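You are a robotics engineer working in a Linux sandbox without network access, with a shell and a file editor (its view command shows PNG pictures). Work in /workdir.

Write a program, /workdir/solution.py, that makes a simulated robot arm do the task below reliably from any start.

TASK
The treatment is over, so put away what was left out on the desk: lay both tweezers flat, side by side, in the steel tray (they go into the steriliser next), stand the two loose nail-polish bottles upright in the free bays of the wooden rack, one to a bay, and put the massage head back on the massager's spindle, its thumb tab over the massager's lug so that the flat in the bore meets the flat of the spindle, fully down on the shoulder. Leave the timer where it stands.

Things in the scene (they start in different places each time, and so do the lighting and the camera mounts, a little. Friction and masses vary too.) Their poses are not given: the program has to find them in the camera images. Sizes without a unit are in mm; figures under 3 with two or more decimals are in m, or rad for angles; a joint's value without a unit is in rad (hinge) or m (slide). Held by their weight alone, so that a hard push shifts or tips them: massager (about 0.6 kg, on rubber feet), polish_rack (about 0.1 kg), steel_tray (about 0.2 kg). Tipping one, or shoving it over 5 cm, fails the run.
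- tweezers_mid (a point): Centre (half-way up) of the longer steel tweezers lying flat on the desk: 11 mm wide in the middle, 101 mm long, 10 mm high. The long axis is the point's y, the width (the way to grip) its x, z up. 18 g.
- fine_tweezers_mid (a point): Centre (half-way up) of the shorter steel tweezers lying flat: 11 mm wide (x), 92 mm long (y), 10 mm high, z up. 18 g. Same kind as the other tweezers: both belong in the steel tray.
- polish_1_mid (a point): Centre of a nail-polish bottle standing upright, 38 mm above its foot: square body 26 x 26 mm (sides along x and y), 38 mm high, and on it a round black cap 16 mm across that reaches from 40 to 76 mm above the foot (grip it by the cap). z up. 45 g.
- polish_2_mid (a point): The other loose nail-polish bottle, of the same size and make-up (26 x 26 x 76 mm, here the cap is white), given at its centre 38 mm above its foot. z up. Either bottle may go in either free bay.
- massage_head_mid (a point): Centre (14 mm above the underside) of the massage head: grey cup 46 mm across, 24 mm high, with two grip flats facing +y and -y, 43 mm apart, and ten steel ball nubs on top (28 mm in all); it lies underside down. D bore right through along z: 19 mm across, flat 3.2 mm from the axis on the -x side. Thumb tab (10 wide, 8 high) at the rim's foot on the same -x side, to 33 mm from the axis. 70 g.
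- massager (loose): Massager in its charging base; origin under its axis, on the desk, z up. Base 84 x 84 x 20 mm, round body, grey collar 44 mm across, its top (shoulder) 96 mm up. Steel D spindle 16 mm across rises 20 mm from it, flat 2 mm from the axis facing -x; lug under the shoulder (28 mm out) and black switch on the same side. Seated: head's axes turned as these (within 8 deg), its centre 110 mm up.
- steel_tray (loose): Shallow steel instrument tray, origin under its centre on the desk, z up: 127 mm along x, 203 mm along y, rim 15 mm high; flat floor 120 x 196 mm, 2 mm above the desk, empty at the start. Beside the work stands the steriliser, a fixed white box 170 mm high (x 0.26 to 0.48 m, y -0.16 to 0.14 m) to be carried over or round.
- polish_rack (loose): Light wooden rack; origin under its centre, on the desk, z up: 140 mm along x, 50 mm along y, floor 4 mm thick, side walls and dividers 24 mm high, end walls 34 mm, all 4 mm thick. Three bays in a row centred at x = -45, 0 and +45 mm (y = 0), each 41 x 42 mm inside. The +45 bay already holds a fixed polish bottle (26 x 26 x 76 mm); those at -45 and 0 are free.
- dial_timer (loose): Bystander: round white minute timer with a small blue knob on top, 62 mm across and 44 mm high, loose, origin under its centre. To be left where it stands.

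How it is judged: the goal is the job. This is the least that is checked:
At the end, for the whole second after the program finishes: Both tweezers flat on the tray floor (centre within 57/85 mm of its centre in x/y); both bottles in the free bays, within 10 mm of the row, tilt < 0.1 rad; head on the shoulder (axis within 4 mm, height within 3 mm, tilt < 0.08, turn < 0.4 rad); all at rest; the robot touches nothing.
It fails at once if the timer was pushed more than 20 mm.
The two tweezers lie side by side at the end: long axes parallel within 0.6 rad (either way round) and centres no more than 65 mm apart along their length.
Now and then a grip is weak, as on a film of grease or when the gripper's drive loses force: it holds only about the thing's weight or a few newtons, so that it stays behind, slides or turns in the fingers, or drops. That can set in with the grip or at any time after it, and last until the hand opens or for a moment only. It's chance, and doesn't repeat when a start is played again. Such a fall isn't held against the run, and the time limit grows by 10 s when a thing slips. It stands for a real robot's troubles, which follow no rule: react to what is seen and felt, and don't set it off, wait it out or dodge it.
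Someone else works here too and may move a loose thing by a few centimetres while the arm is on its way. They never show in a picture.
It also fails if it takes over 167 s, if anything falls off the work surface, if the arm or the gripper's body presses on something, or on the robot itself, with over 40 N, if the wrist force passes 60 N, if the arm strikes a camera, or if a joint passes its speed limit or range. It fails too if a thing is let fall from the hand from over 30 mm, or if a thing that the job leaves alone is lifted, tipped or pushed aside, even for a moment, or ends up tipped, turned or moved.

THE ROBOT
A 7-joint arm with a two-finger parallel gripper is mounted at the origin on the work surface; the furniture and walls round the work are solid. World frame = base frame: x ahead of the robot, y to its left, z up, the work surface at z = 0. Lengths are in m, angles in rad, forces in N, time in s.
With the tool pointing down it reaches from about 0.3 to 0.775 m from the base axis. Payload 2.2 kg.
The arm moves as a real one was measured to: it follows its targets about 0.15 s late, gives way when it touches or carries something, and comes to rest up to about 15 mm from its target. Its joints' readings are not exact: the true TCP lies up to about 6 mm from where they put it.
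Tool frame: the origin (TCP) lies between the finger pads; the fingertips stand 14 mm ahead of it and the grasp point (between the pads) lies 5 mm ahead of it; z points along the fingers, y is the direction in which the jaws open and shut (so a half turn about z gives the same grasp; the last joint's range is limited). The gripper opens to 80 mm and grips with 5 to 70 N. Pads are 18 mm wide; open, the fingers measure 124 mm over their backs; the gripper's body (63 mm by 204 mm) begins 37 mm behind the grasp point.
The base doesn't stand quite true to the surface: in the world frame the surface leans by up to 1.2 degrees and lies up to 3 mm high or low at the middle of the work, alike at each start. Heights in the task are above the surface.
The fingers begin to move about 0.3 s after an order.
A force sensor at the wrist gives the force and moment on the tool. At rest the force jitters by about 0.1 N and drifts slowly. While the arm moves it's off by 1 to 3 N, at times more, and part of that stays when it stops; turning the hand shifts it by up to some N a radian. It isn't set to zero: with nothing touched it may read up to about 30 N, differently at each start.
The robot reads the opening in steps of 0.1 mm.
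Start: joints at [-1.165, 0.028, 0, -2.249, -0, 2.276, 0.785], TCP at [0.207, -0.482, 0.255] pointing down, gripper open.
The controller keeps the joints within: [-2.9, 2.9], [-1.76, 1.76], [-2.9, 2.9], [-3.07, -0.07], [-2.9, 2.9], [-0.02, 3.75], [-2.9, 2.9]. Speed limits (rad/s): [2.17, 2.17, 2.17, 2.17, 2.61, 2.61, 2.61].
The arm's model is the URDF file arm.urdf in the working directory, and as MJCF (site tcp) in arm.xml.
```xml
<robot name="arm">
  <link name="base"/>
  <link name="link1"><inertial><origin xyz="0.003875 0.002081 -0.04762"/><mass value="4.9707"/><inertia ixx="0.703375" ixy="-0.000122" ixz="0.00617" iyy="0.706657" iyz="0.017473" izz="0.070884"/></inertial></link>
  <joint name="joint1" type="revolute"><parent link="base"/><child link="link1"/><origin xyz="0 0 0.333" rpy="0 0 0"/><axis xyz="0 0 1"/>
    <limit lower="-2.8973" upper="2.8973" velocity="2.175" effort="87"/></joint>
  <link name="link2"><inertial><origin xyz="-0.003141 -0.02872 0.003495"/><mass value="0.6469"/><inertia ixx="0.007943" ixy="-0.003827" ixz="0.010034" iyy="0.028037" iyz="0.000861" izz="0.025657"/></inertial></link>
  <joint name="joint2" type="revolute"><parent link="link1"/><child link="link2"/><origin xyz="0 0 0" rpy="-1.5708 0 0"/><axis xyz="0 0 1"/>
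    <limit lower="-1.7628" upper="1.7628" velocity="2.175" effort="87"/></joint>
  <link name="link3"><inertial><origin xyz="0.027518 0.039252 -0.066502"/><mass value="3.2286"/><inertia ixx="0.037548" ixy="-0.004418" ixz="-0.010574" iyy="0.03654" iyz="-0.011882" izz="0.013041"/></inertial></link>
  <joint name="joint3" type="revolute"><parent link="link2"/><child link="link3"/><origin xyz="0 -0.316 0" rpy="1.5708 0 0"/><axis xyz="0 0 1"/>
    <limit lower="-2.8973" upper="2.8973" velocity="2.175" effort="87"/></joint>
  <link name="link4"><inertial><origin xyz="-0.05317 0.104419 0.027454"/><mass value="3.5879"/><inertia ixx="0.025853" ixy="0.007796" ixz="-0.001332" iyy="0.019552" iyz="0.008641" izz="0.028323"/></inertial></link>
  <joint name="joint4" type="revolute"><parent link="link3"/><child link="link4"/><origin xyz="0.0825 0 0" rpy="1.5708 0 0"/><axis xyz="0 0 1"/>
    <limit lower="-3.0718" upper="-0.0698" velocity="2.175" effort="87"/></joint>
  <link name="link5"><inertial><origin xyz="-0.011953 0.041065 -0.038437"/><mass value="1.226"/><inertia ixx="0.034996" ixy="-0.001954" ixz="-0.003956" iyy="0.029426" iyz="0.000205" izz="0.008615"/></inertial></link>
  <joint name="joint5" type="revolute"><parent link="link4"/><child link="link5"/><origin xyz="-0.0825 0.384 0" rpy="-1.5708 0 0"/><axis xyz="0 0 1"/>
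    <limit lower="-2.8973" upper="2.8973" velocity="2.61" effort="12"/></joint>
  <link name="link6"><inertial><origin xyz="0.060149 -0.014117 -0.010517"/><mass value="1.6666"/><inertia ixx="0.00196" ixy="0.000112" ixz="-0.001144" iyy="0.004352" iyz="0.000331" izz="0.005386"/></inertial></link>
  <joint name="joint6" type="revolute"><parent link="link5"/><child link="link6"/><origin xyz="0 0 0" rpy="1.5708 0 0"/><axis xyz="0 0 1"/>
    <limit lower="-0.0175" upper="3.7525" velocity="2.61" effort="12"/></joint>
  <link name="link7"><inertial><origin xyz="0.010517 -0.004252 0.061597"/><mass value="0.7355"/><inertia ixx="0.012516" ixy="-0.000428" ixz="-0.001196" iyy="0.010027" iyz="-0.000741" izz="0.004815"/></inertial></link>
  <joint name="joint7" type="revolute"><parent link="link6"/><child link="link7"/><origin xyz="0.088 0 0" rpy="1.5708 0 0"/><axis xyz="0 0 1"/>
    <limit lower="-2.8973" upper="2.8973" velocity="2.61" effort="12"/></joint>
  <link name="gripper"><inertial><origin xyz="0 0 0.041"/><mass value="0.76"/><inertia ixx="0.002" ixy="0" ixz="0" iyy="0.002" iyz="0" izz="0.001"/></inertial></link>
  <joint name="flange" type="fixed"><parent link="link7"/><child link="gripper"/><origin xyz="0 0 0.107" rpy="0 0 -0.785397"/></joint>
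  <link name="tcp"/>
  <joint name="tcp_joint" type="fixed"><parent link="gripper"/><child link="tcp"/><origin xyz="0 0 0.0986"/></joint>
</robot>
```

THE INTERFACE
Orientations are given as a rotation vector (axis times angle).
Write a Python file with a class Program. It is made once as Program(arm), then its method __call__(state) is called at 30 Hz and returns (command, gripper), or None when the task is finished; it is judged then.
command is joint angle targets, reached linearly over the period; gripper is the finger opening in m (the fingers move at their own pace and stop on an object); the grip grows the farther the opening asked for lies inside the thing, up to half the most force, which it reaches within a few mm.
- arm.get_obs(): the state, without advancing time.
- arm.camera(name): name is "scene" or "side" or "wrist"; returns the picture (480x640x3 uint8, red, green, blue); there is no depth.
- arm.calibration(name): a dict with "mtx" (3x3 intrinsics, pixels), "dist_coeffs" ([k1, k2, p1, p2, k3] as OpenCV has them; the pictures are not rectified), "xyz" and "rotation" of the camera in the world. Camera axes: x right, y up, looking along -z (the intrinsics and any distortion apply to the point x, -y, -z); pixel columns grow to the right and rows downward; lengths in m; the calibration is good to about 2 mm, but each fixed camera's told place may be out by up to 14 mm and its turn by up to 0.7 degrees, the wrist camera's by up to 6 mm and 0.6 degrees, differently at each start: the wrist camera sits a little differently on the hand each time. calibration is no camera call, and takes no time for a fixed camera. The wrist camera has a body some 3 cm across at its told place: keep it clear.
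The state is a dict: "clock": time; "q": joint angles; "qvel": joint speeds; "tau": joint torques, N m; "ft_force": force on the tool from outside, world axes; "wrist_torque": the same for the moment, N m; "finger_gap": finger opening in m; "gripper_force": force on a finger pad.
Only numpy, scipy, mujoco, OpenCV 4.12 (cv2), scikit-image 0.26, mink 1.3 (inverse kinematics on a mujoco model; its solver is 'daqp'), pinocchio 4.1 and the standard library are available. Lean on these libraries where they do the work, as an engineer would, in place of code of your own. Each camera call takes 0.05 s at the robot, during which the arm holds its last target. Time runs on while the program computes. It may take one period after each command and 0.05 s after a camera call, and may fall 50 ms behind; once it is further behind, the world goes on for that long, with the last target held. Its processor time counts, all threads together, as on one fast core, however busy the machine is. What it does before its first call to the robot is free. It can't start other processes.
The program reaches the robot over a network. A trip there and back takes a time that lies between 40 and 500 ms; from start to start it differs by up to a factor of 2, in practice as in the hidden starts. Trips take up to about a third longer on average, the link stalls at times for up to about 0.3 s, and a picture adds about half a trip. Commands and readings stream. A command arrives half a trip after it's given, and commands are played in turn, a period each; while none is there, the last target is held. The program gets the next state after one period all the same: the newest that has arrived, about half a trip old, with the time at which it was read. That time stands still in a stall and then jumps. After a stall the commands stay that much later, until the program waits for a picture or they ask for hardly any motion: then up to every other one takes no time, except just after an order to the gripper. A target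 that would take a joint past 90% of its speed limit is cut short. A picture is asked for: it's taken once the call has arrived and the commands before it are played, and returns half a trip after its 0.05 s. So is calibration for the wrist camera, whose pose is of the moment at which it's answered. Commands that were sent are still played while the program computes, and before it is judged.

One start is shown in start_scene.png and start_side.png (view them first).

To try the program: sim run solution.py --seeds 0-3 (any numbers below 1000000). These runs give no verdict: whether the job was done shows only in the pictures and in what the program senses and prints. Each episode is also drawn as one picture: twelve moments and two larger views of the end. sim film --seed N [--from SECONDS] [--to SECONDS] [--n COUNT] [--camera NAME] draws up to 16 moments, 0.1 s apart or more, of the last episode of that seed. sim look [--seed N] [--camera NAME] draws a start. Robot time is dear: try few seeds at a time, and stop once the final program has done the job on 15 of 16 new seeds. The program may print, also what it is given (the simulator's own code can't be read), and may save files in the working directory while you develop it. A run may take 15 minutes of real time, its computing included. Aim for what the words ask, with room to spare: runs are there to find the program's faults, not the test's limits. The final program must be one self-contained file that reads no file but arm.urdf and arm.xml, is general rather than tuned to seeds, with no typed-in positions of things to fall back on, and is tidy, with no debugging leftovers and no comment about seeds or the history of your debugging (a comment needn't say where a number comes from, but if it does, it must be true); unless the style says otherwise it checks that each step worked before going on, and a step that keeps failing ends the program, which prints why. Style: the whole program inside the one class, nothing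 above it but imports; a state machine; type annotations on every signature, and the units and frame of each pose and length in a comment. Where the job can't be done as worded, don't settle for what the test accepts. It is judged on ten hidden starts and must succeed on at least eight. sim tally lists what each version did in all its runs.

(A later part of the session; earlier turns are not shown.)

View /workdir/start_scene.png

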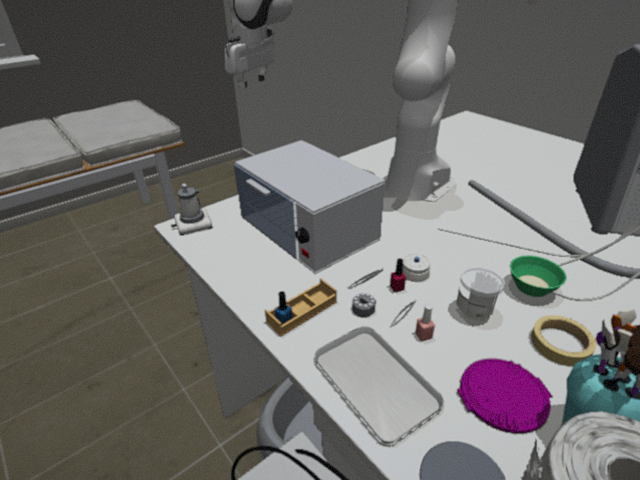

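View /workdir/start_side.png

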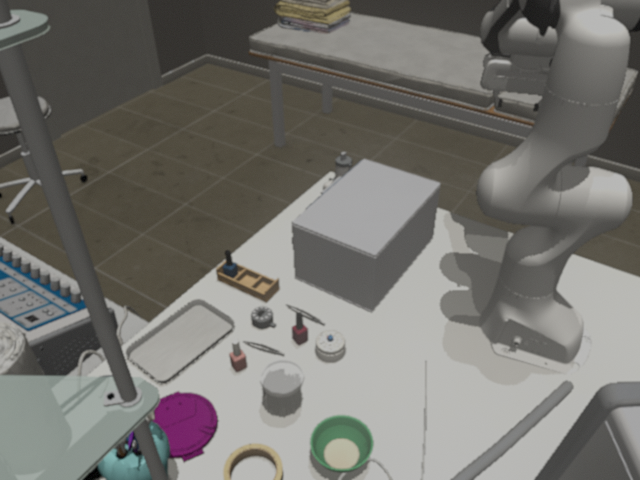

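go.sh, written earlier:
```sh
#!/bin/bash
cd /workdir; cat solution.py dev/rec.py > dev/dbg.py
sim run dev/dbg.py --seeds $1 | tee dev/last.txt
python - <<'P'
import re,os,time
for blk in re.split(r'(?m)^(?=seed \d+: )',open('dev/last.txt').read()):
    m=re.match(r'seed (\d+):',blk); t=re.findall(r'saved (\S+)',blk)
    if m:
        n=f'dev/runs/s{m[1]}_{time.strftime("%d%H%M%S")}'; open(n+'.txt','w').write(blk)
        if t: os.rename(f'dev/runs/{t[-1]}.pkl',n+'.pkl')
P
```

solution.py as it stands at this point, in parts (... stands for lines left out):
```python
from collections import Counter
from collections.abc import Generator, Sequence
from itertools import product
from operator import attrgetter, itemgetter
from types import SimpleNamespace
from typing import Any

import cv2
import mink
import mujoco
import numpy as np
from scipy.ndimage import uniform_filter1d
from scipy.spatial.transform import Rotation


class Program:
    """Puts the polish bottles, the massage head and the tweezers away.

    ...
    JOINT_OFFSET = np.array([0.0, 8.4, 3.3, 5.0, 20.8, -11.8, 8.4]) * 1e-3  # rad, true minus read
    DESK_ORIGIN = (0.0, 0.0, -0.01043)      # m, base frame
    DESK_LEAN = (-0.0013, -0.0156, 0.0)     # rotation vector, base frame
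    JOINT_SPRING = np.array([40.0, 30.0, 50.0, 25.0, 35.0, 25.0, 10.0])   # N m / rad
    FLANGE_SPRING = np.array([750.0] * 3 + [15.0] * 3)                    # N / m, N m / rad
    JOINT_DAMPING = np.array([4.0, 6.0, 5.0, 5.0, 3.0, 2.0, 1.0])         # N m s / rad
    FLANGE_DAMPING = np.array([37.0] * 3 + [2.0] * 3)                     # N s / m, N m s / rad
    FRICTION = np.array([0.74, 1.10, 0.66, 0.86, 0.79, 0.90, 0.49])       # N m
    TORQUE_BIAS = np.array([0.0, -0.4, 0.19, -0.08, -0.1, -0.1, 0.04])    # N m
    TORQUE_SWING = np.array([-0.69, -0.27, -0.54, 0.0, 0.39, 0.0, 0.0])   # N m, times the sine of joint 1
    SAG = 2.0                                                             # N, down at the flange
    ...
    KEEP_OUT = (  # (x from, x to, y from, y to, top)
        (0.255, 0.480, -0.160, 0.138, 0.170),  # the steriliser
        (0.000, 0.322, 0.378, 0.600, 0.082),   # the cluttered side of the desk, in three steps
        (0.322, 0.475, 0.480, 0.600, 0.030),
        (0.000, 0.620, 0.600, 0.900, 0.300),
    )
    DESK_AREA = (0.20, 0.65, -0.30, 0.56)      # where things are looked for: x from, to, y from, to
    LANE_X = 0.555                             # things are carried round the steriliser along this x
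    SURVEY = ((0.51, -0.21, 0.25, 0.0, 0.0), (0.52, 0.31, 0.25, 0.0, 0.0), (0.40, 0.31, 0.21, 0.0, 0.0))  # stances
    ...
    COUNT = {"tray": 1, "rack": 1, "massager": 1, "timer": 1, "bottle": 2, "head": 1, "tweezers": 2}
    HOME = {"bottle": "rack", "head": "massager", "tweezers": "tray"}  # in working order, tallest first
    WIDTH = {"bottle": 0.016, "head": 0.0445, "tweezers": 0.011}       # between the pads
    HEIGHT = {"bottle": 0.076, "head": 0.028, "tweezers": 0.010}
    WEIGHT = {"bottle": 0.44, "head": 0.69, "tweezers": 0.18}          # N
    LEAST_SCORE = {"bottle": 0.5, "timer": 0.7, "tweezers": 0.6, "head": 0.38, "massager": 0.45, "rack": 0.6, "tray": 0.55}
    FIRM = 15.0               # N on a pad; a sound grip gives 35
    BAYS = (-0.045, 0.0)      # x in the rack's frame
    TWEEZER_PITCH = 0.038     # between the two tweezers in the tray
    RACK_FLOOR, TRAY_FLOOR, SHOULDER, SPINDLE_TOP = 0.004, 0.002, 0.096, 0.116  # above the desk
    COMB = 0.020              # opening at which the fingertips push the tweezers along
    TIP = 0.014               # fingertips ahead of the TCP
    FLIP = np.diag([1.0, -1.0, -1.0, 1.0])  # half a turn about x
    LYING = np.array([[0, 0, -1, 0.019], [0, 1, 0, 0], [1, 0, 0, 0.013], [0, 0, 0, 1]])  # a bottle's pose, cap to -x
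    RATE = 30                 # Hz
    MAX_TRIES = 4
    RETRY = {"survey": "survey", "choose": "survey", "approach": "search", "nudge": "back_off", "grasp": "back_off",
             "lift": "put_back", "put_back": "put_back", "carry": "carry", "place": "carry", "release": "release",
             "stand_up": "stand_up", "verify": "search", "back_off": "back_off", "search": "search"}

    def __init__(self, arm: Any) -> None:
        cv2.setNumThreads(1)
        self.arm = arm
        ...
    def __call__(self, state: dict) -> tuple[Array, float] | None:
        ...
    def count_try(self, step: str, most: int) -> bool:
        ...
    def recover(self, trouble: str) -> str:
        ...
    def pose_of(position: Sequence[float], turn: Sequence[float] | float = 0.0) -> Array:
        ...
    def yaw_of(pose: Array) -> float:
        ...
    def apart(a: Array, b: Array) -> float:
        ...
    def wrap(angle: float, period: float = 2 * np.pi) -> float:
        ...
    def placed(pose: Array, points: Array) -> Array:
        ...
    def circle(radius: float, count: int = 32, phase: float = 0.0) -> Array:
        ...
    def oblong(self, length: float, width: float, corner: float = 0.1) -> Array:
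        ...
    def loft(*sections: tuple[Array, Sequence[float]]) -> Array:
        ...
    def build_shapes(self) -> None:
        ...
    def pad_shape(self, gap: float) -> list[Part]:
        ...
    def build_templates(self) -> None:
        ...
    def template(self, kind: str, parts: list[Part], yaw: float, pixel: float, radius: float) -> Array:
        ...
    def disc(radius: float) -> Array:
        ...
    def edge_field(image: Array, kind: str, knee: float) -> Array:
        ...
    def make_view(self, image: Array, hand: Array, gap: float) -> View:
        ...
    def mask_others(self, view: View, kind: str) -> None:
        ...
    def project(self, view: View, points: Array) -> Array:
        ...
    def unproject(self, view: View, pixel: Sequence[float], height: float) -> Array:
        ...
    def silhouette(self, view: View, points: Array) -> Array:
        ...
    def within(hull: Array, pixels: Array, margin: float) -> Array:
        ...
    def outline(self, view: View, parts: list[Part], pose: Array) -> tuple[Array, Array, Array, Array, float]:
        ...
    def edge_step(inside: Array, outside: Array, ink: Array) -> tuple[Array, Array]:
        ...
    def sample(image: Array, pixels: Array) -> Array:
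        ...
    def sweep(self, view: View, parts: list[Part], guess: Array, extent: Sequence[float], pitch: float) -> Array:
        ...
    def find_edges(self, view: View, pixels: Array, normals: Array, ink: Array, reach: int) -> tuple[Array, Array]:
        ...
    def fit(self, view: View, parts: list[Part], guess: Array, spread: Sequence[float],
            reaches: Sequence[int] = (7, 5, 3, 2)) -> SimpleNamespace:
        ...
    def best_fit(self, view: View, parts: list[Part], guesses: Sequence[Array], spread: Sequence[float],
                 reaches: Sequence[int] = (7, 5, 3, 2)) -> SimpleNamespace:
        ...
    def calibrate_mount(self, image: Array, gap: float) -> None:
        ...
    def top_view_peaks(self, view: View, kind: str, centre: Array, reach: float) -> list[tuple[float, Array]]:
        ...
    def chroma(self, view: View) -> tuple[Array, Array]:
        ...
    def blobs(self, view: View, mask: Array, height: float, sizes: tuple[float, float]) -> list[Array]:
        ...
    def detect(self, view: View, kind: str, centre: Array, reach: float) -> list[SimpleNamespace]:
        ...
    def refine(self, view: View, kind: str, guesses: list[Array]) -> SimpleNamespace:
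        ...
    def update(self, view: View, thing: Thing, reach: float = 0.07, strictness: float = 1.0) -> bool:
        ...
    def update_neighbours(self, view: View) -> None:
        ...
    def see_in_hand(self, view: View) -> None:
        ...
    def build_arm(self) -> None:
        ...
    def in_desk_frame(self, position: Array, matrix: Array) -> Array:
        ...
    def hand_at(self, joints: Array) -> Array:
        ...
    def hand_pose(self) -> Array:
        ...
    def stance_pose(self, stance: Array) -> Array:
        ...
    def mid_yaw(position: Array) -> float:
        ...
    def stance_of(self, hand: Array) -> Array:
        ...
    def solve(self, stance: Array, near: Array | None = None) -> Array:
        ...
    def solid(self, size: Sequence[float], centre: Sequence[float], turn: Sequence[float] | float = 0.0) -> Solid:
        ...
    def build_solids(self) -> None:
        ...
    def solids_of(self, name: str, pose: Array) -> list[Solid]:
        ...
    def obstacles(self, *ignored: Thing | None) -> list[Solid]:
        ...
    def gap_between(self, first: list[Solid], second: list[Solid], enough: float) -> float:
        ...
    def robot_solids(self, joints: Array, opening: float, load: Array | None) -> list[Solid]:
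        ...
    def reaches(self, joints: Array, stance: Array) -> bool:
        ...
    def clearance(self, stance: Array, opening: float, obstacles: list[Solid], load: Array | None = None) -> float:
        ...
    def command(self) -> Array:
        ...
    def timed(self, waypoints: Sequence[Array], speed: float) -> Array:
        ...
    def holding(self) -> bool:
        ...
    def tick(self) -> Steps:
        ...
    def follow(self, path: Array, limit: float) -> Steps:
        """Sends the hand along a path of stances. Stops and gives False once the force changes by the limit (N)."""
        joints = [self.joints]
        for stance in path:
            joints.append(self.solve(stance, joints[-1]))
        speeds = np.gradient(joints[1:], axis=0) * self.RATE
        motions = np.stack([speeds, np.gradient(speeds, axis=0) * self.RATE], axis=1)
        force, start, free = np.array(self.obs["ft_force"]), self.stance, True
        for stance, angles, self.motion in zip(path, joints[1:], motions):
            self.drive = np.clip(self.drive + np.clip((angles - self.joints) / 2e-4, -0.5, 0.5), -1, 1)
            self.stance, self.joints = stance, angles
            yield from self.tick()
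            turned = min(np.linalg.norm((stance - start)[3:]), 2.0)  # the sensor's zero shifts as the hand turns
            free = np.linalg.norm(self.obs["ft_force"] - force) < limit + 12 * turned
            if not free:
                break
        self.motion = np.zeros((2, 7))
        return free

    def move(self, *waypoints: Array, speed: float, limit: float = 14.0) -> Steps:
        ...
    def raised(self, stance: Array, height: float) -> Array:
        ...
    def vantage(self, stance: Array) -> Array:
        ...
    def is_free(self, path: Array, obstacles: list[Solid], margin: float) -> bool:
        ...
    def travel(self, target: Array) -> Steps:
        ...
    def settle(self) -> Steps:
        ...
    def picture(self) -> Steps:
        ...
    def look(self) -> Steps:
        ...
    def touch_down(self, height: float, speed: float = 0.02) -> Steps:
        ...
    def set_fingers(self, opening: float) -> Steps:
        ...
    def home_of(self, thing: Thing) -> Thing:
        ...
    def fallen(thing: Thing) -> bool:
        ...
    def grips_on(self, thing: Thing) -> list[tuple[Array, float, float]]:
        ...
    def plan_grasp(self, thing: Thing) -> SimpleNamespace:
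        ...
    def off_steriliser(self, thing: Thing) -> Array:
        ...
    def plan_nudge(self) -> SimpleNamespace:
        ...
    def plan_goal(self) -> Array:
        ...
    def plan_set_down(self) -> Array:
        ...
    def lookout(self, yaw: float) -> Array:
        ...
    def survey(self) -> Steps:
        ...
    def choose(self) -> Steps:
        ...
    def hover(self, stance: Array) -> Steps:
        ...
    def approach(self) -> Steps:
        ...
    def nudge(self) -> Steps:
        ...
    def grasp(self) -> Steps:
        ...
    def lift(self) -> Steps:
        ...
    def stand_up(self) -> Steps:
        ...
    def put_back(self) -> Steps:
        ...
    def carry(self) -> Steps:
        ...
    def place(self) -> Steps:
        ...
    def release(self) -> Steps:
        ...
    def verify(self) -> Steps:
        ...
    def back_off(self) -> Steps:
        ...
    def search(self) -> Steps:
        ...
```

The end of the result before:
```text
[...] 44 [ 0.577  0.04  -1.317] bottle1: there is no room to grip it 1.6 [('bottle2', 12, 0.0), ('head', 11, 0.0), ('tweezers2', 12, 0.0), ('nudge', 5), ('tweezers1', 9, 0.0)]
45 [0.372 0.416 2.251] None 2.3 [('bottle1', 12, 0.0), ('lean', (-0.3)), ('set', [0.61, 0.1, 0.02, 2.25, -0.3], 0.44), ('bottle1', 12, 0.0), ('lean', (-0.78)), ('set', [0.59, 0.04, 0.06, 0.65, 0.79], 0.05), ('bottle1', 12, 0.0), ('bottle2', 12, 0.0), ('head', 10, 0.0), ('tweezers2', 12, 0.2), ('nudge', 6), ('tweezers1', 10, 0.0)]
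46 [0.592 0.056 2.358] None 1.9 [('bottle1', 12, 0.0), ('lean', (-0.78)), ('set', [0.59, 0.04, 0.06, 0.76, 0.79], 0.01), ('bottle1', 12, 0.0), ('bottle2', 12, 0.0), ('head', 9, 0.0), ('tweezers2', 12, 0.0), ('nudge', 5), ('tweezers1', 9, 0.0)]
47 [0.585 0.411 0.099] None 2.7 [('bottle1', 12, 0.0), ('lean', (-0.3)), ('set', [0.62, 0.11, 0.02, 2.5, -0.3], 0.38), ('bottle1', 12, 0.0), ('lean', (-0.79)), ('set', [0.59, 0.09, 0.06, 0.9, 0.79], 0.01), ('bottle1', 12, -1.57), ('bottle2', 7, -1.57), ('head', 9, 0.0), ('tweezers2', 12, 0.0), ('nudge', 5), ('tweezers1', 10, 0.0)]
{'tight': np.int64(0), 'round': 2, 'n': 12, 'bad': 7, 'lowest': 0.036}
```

```bash
cd /workdir && python - <<'E'
s=open('solution.py').read()
def rep(a,b,n=1):
    global s
    assert s.count(a)==n,(a,s.count(a)); s=s.replace(a,b)
rep('''        joints = [self.joints]
        for stance in path:
            joints.append(self.solve(stance, joints[-1]))
        speeds = np.gradient(joints[1:], axis=0) * self.RATE
''','''        joints = np.array(list(accumulate(path, lambda near, stance: self.solve(stance, near), initial=self.joints))[1:])
        haste = np.abs(np.diff(joints, axis=0)).max() * self.RATE / self.JOINT_SPEED
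        if haste > 1:
            path, joints = (zoom(series, (haste, 1), order=1, mode="nearest") for series in (path, joints))
        speeds = np.gradient(joints, axis=0) * self.RATE
''')
rep('zip(path, joints[1:], motions)','zip(path, joints, motions)')
rep('from itertools import product','from itertools import accumulate, product')
rep('import uniform_filter1d','import uniform_filter1d, zoom')
rep('''    RATE = 30                 # Hz
''','''    RATE = 30                 # Hz
    JOINT_SPEED = 1.7         # rad/s at most
''')
open('solution.py','w').write(s)
E
cat > dev/knock.py <<'E'

_Rec = Program
class Program(_Rec):
    def carry(s):
        if getattr(s,'knocked',False) or s.job.kind!='bottle': return (yield from super().carry())
        s.knocked=True; a=ANGLE; st=np.array([*SPOT,0.060,a+np.pi/2,0])
        yield from s.travel(s.raised(st,.11)); yield from s.move(s.raised(st,.068),speed=.06); yield from s.touch_down(.06)
        s.held=None; s.job.pose=s.pose_of((*SPOT,0)); yield from s.set_fingers(.06)
        yield from s.move(s.raised(st,.078),speed=.05)
        yield from s.move(s.raised(st,.1),speed=.1); s.opening=0.0
        d=np.array([np.cos(a),np.sin(a),0,0,0]); st[3]=a
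        yield from s.move(s.raised(st-.03*d,.11),speed=.15); yield from s.move(s.raised(st-.03*d,.074),speed=.1); yield from s.move(s.raised(st+.03*d,.074),speed=.08)
        yield from s.settle()
        return 'back_off'
E
cat > dev/gok.sh <<'E'
#!/bin/bash
cd /workdir; (cat solution.py dev/rec.py; sed "s/ANGLE/$2/; s/SPOT/($3)/g" dev/knock.py) > dev/dbgk.py
sim run dev/dbgk.py --seeds $1 | tee dev/lastk.txt
n=dev/runs/s$1_$(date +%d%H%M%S); cp dev/lastk.txt $n.txt; mv dev/runs/$(grep -o 'saved .*' dev/lastk.txt | tail -1 | cut -d' ' -f2).pkl $n.pkl
E
chmod +x dev/gok.sh; dev/go.sh 42-43; dev/gok.sh 44 -0.7 0.555,0.02
```

```text
seed 42: ran (104.88 s, 5.38 s of it while the program computed)
  peaks (forces smoothed over 0.04 s; joint_speed as a share of its limit): {'wrist_N': 7.61, 'joint_speed': 0.65}
  printed:
    saved 2285740_3018
      survey 6.8 [tray 560,404,0.06:0.80] [rack 544,214,0.09:0.98] [mass ] [mass 525,-237,0.24:0.82] [time 282,250,0.00:1.00] [bott 406,395,-0.13:0.79 442,272,-0.26:0.74] [head 355,277,0.20:0.58] [twee 380,336,0.09:0.97 398,211,0.00:0.97]
      approach 3.1 [bott 406,396,-0.14:0.84] room 12 yaw -0.14
      grasp 2.9 gap 14.8 F 35
      lift 0.9 [held 0.8,0.0,-60.2 y0.02 p-0.001:0.93]
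      carry 2.5 [held 0.6,0.3,-60.2 y0.00 p-0.002:0.88] [rack 542,215,0.09:0.95]
      place 4.0 [touch +0.1]
      release 1.5
    23.0 s: bottle 1 is in its place.
      verify 0.9 [fit 0.4,-0.2,0.8 y0.01:0.74]
      approach 1.6 [bott 441,272,-0.27:0.85] room 12 yaw 1.30
      grasp 3.0 gap 14.7 F 35
      lift 1.0 [held -0.0,0.1,-60.2 y-1.57 p-0.005:0.95]
      carry 2.0 [held 0.1,-0.0,-60.2 y-1.57 p-0.009:0.90] [rack 543,214,0.09:0.97]
      place 3.6 [touch +0.4]
      release 1.4
    36.4 s: bottle 2 is in its place.
      verify 0.9 [fit -0.3,-0.5,-0.4 y-0.01:0.92]
      approach 3.0 [head 354,277,0.29:0.68] room 7 yaw -0.26
      grasp 2.8 gap 44.2 F 35
      lift 1.0 [held -0.2,-0.1,-19.1 y0.55 p0.003:0.69]
      carry 4.6 [held -0.3,-0.0,-19.2 y0.55 p0.003:0.72] [mass 524,-237,0.24:0.79]
      place 5.6 [touch +1.0] [held -0.2,-0.1,-19.2 y0.55 p0.003:0.62]
      release 2.0
    56.3 s: head is in its place.
      verify 0.9 [fit 0.1,-0.3,0.8 y-0.01:0.67]
      approach 4.0 [twee 379,336,0.09:0.91] room 12 yaw 0.09
      grasp 3.8 [touch -0.6] gap 10.3 F 35
    63.8 s, lift tweezers 1: the grip has gone weak
      lift 0.2
      ** force 8.3 at 63.8 in put_back
      put_back 0.8
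      back_off 1.4
      search 0.3 [twee 378,335,0.09:0.89]
      approach 1.2 [twee 380,336,0.09:0.93] room 12 yaw 0.09
      grasp 3.6 [touch -0.6] gap 10.3 F 35
      lift 1.1
      carry 2.2 [tray 560,406,0.05:0.85]
      place 3.7 [touch +0.7]
      release 1.3
    80.7 s: tweezers 1 is in its place.
      verify 1.0 [twee 577,405,1.66:0.88] [fit 14.4,19.0,-2.0 y-1.57:0.82]
      nudge 6.7 [twee 397,212,0.00:0.93]
      approach 2.6 [twee 396,259,0.00:0.91] room 10 yaw 0.00
      grasp 3.7 [touch -0.5] gap 10.3 F 35
      lift 1.1
      carry 2.3 [tray 557,406,0.05:0.89]
      ** force 4.7 at 100.3 in place
      place 3.8 [touch -0.1]
      release 1.3
    103.0 s: tweezers 2 is in its place.
      verify 1.0 [twee 531,402,1.66:0.87 572,405,1.66:0.84] [fit 16.4,-21.1,-2.0 y-1.57:0.83]
    103.4 s: everything is put away.
      choose 0.7
    saved 2285740_3018
seed 43: ran (97.71 s, 4.73 s of it while the program computed)
  peaks (forces smoothed over 0.04 s; joint_speed as a share of its limit): {'wrist_N': 7.83, 'joint_speed': 0.64}
  printed:
    saved 2285740_3019
      survey 6.8 [tray 559,389,0.08:0.84] [rack 553,204,0.08:0.95] [mass ] [mass 539,-237,-0.18:0.82] [time 280,257,0.00:1.00] [bott 401,391,-0.35:0.81 363,273,-0.20:0.77] [head 439,267,0.42:0.61] [twee 401,335,3.05:0.99 384,211,0.00:0.95]
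      approach 2.5 [bott 400,391,-0.35:0.63] room 12 yaw -0.35
      grasp 3.0 gap 14.8 F 35
      lift 1.0 [held 0.7,0.1,-60.2 y0.00 p0.013:0.84]
      carry 2.8 [held 0.6,0.3,-60.2 y0.01 p0.014:0.83] [rack 552,205,0.08:0.96]
      place 3.8 [touch +0.2]
      release 1.6
    23.0 s: bottle 1 is in its place.
      verify 1.1 [fit 0.1,-0.2,0.6 y-0.03:0.67]
      approach 1.9 [bott 363,273,-0.28:0.82] room 12 yaw 1.29
      grasp 3.0 gap 14.9 F 35
      lift 1.0 [held 0.0,0.1,-60.2 y-1.56 p-0.012:0.85]
      carry 2.0 [held 0.2,0.0,-60.2 y-1.57 p-0.017:0.86] [rack 553,204,0.08:0.95]
      place 3.4 [touch +0.6]
      release 1.5
    36.5 s: bottle 2 is in its place.
      verify 0.9 [fit -0.1,-0.6,-0.6 y-0.00:0.92]
      approach 2.2 [head 439,268,0.51:0.70] room 6 yaw -0.04
      grasp 2.8 gap 44.2 F 35
      lift 1.0 [held -0.2,-0.1,-19.2 y0.55 p0.007:0.61]
      carry 4.6 [held -0.2,-0.1,-19.2 y0.54 p0.010:0.59] [mass 538,-237,-0.18:0.74]
      place 6.7 [touch +0.7] [held -0.3,-0.1,-19.3 y0.55 p0.014:0.52]
      release 2.4
    57.2 s: head is in its place.
      verify 1.0 [fit 0.4,-0.0,0.1 y0.01:0.64]
      approach 3.9 [twee 398,337,3.05:0.93] room 12 yaw -0.09
      grasp 3.8 [touch -0.5] gap 10.3 F 35
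      lift 1.0
      carry 2.3 [tray 558,392,0.09:0.90]
      place 3.7 [touch +0.6]
      release 1.3
    74.2 s: tweezers 1 is in its place.
      verify 1.0 [twee 573,399,1.66:0.90] [fit 11.8,-19.0,-2.0 y1.57:0.69]
      nudge 6.4 [twee 383,211,0.00:0.98]
      approach 2.5 [twee 385,259,0.00:0.87] room 9 yaw 3.14
      grasp 3.7 [touch -0.5] gap 10.3 F 35
      lift 1.0
      carry 2.0 [tray 554,391,0.09:0.90]
      place 3.7 [touch +0.5]
      release 1.2
    95.9 s: tweezers 2 is in its place.
      verify 1.1 [twee 530,390,1.66:0.78] [fit 17.9,22.0,-2.0 y1.57:0.73]
    96.2 s: everything is put away.
      choose 0.7
    saved 2285740_3019
seed 42 drawn, picture: /workdir/pics/film_19_42.png
seed 43 drawn, picture: /workdir/pics/film_19_43.png
2 run
seed 44: ran (24.98 s, 1.07 s of it while the program computed)
  peaks (forces smoothed over 0.04 s; joint_speed as a share of its limit): {'wrist_N': 20.63, 'joint_speed': 0.48}
  printed:
    saved 2287057_3064
      survey 6.9 [tray 538,397,0.12:0.57] [rack 542,213,-0.01:0.95] [mass ] [mass 549,-234,-0.12:0.72] [time 279,274,0.00:1.00] [bott 359,266,0.23:0.76 441,278,0.07:0.70] [head 405,390,-0.29:0.67] [twee 398,331,0.09:0.95 402,212,2.97:0.86]
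      approach 2.2 [bott 360,267,0.22:0.74] room 12 yaw 0.22
      grasp 3.0 gap 14.7 F 35
      lift 0.9 [held 0.8,0.2,-60.1 y0.01 p0.001:0.89]
    23.3 s, carry bottle 1: the hand met something on its way
    Traceback (most recent call last):
    ValueError: not enough values to unpack (expected 2, got 0)
    
    During handling of the above exception, another exception occurred:
    
    Traceback (most recent call last):
      File "/workdir/dev/dbgk.py", line 1313, in __call__
        try: r=super().__call__(st)
               ~~~~~~~~~~~~~~~~^^^^
      File "/workdir/dev/dbgk.py", line 120, in __call__
        next(self.steps)
        ~~~~^^^^^^^^^^^^
      File "/workdir/dev/dbgk.py", line 1331, in carry
        if getattr(s,'knocked',False) or s.job.kind!='bottle': return (yield from super().carry())
                                                                       ^^^^^^^^^^^^^^^^^^^^^^^^^^
      File "/workdir/dev/dbgk.py", line 1194, in carry
        yield from self.travel(self.lookout(self.plan_goal()[3]))
                                            ~~~~~~~~~~~~~~^^
      File "/workdir/dev/dbgk.py", line 1021, in plan_goal
        stance = self.stance_of(goal @ np.linalg.inv(self.held))
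                                       ~~~~~~~~~~~~~^^^^^^^^^^^
    numpy.linalg.LinAlgError: 0-dimensional array given. Array must be at least two-dimensional
    
      carry 10.3 [touch +0.6]
    saved 2287057_3064
seed 44 drawn, picture: /workdir/pics/film_20_44.png
1 run
```

```bash
cd /workdir && sim film --seed 44 --from 18 --to 24 --n 12 --camera wrist; OMP_NUM_THREADS=1 python dev/shots.py 44; ls -t pics | head -2
```

```text
picture: /workdir/pics/part_3_44.png
part_3_44.png
film_20_44.png
```

View /workdir/pics/part_3_44.png

View /workdir/dev/m.png

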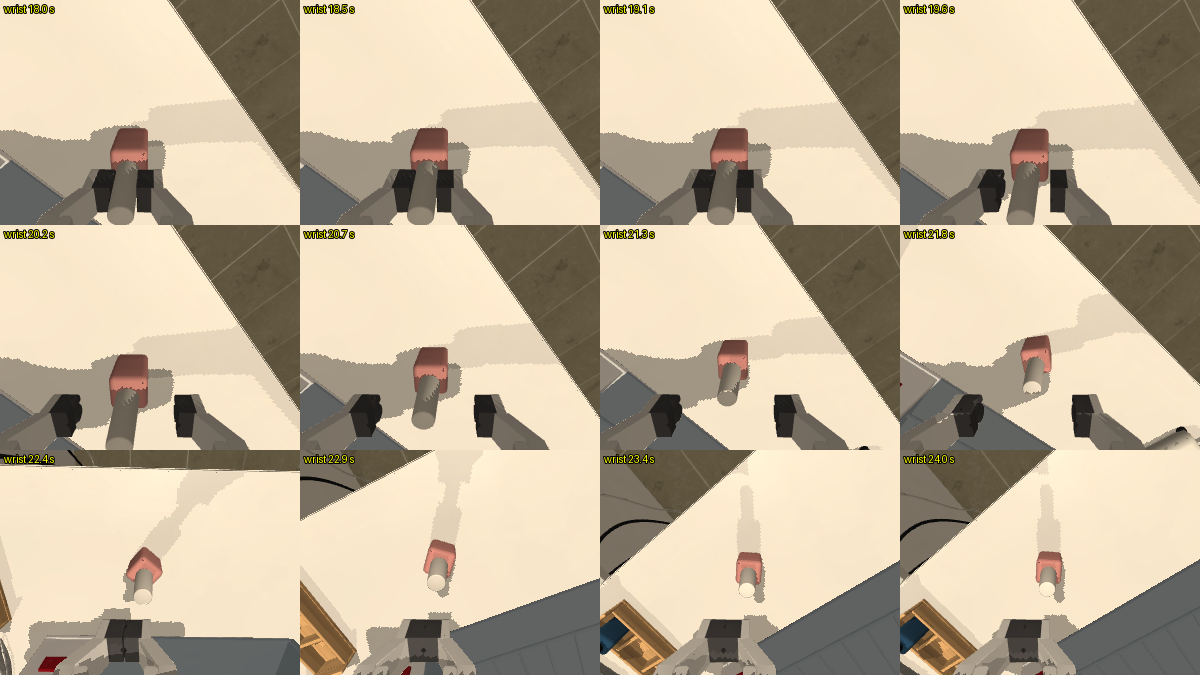

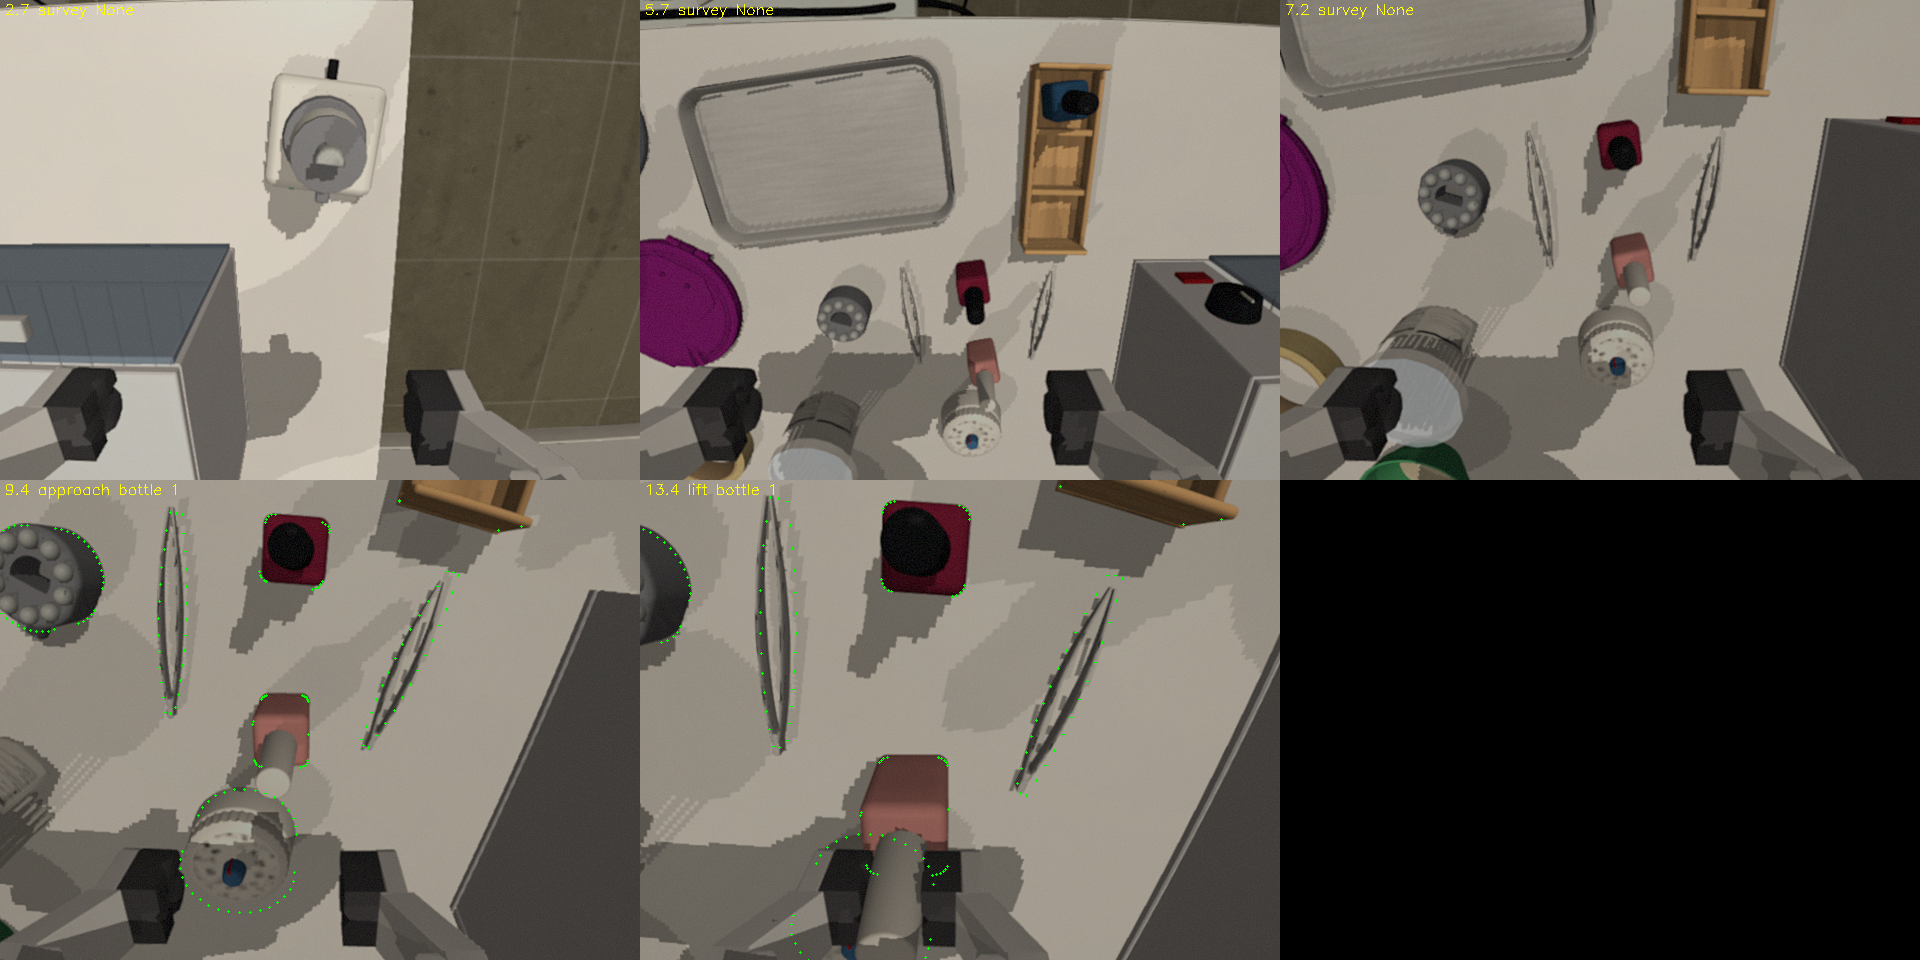

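```bash
cd /workdir && cat > dev/knock.py <<'E'

_Rec = Program
class Program(_Rec):
    def carry(s):
        if getattr(s,'knocked',False) or s.job.kind!='bottle': return (yield from super().carry())
        s.knocked=True; a=ANGLE; st=np.array([*SPOT,0.060,a,0])
        yield from s.travel(s.raised(st,.11)); yield from s.move(s.raised(st,.068),speed=.06); yield from s.touch_down(.06)
        s.held=None; s.state='back_off'; s.job.pose=s.pose_of((*SPOT,0)); yield from s.set_fingers(.03)
        yield from s.move(s.raised(st,.1),speed=.1); s.opening=0.0
        d=np.array([np.cos(a),np.sin(a),0,0,0])
        yield from s.move(s.raised(st-.022*d,.1),speed=.1); yield from s.move(s.raised(st-.022*d,.078),speed=.1); yield from s.move(s.raised(st+.025*d,.078),speed=.06)
        yield from s.settle()
        return 'back_off'
E
dev/gok.sh 44 -0.3 0.555,0.02; cat dev/t5.py
```

```text
seed 44: ran (147.21 s, 6.47 s of it while the program computed)
  peaks (forces smoothed over 0.04 s; joint_speed as a share of its limit): {'wrist_N': 11.61, 'joint_speed': 0.65}
  printed:
    saved 2287742_3142
      survey 6.9 [tray 538,397,0.12:0.57] [rack 542,213,-0.01:0.95] [mass ] [mass 549,-234,-0.12:0.72] [time 279,274,0.00:1.00] [bott 359,266,0.23:0.76 441,278,0.07:0.70] [head 405,390,-0.29:0.67] [twee 398,331,0.09:0.95 402,212,2.97:0.86]
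      approach 2.2 [bott 360,267,0.22:0.74] room 12 yaw 0.22
      grasp 3.0 gap 14.7 F 35
      lift 0.9 [held 0.8,0.2,-60.1 y0.01 p0.001:0.90]
      carry 5.9 [touch +0.5]
      back_off 5.8
      search 0.3 [bott 576,13,1.89:0.70]
      approach 3.5 [bott 579,13,-2.33:0.74] room 12 yaw 2.84
      grasp 4.9 gap 14.9 F 35
      lift 0.9 [held 42.1,0.2,-47.0 y0.01 p-0.712:0.84]
      stand_up 7.5 [touch +1.7]
      back_off 1.7
      search 0.3 [bott 584,-4,0.56:0.67]
      approach 2.3 [bott 584,-7,-1.03:0.72] room 12 yaw 0.55
      grasp 2.9 gap 14.7 F 35
      lift 0.9 [held 0.9,0.3,-60.0 y-1.57 p-0.005:0.90]
      carry 2.4 [held 0.8,0.4,-60.0 y-1.58 p-0.002:0.86] [rack 544,212,-0.01:0.97]
      place 4.6 [touch -0.3]
      release 1.5
    59.6 s: bottle 1 is in its place.
      verify 0.9 [fit 0.5,-0.6,0.6 y0.02:0.72]
      approach 1.6 [bott 443,276,0.18:0.74] room 12 yaw 1.75
      grasp 3.2 gap 14.8 F 35
      lift 1.0 [held 1.5,0.2,-60.2 y-1.58 p-0.003:0.95]
      carry 2.2 [held 2.0,0.1,-60.2 y-1.59 p-0.008:0.86] [rack 545,213,-0.01:0.94]
      place 3.7 [touch +0.3]
      release 1.5
    73.8 s: bottle 2 is in its place.
      verify 0.9 [fit -1.0,-0.6,-0.3 y-0.01:0.91]
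      approach 4.1 [head 407,391,-0.31:0.65] <tweezers 1 moved 4> room 7 yaw -0.31
      grasp 2.9 gap 43.1 F 35
      lift 1.0 [held 0.1,-0.0,-19.2 y0.00 p0.016:0.65]
      carry 4.4 [held -0.1,0.1,-19.2 y0.00 p0.023:0.65] [mass 550,-234,-0.12:0.82]
      place 6.5 [touch +1.0] [held -0.1,0.1,-19.3 y0.00 p0.027:0.53]
      release 2.2
    95.8 s: head is in its place.
      verify 0.9 [fit -0.5,-0.1,0.5 y0.01:0.73]
      approach 4.2 [twee 398,330,0.09:0.85] <tweezers 2 moved 4> room 12 yaw 0.09
      grasp 3.9 [touch -0.5] gap 10.3 F 35
      lift 1.0
      carry 2.1 [tray 547,396,0.12:0.78]
      place 3.8 [touch +0.6]
      release 1.3
    113.0 s: tweezers 1 is in its place.
      verify 1.0 [twee 564,401,1.57:0.79] [fit -12.4,19.0,-2.0 y-1.57:0.60]
      nudge 6.9 [twee 403,213,3.05:0.94]
      approach 2.9 [twee 400,259,0.00:0.93] room 10 yaw 3.14
      grasp 3.7 [touch -0.5] gap 10.3 F 35
    126.3 s, lift tweezers 2: the grip has gone weak
      lift 0.2
      ** force 6.2 at 126.3 in put_back
    126.7 s, put_back tweezers 2: the tweezers slipped out of the fingers
      put_back 0.4
    128.1 s, back_off tweezers 2: the hand met something on its way
      back_off 2.1
      search 0.3 [twee 403,251,0.00:0.85]
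      approach 1.3 [twee 406,252,3.05:0.82] room 6 yaw 3.05
      grasp 5.0 [touch -0.5] gap 9.7 F 30
      lift 1.0
      carry 2.3 [tray 544,397,0.12:0.77]
      place 3.9 [touch +0.4]
      release 1.3
    145.3 s: tweezers 2 is in its place.
      verify 1.0 [twee 559,397,1.75:0.73 526,401,1.66:0.72] [fit 11.3,-20.1,-2.0 y-1.60:0.51]
    145.7 s: everything is put away.
      choose 0.7
    saved 2287742_3142
seed 44 drawn, picture: /workdir/pics/film_21_44.png
1 run
import sys,time; sys.path.insert(0,'dev')
from shots import *
import vis
kind=sys.argv[1]; out=[]
for seed in map(int,sys.argv[2:]):
    d=run(seed); P=prog(d); P.mount=d['told'].copy(); t=time.time(); P.calibrate_mount(np.mean([s['im'] for s in d['shots'][1:3]],0),.08); print(seed,'mount',(P.mount-d['mount'])[:3,3]*1000,round(time.time()-t,2))
    for n,s in enumerate(d['shots']):
        if (s['state']=='survey' and n<3) or (s['state']=='carry' and P.HOME[s['job'].split()[0]]==kind) or (s['state']=='approach' and s['job'].startswith(kind)):
            v=restore(P,s); t=time.time(); R=P.detect(v,kind,P.unproject(v,(320,220),0),.2); print('   ',s['state'],round(time.time()-t,2),[(r.pose[:3,3]*1000,round(P.yaw_of(r.pose),3),round(float(r.score),2),round(float(r.seen),2)) for r in R])
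            for r in R[:1]:
                _,uv,*_=P.outline(v,P.shapes[kind],r.pose); c=(uv.max(0)+uv.min(0))/2; sc=480/(1.2*(uv.max(0)-uv.min(0)).max()); A=np.array([[sc,0,240-sc*c[0]],[0,sc,240-sc*c[1]]])
                im=cv2.warpAffine((255*(s['im'][...,::-1]/255.)**.7).astype(np.uint8),A,(480,480),flags=cv2.INTER_CUBIC)
                for u in uv: cv2.circle(im,tuple(np.round((A@np.r_[u,1])*16).astype(int)),14,(0,255,0),-1,cv2.LINE_AA,4)
                cv2.putText(im,f'{seed} {r.score:.2f}',(4,14),0,.5,(0,255,255)); out.append(im)
cv2.imwrite(f'dev/m_{kind}.png',grid(out[:16],4))
```

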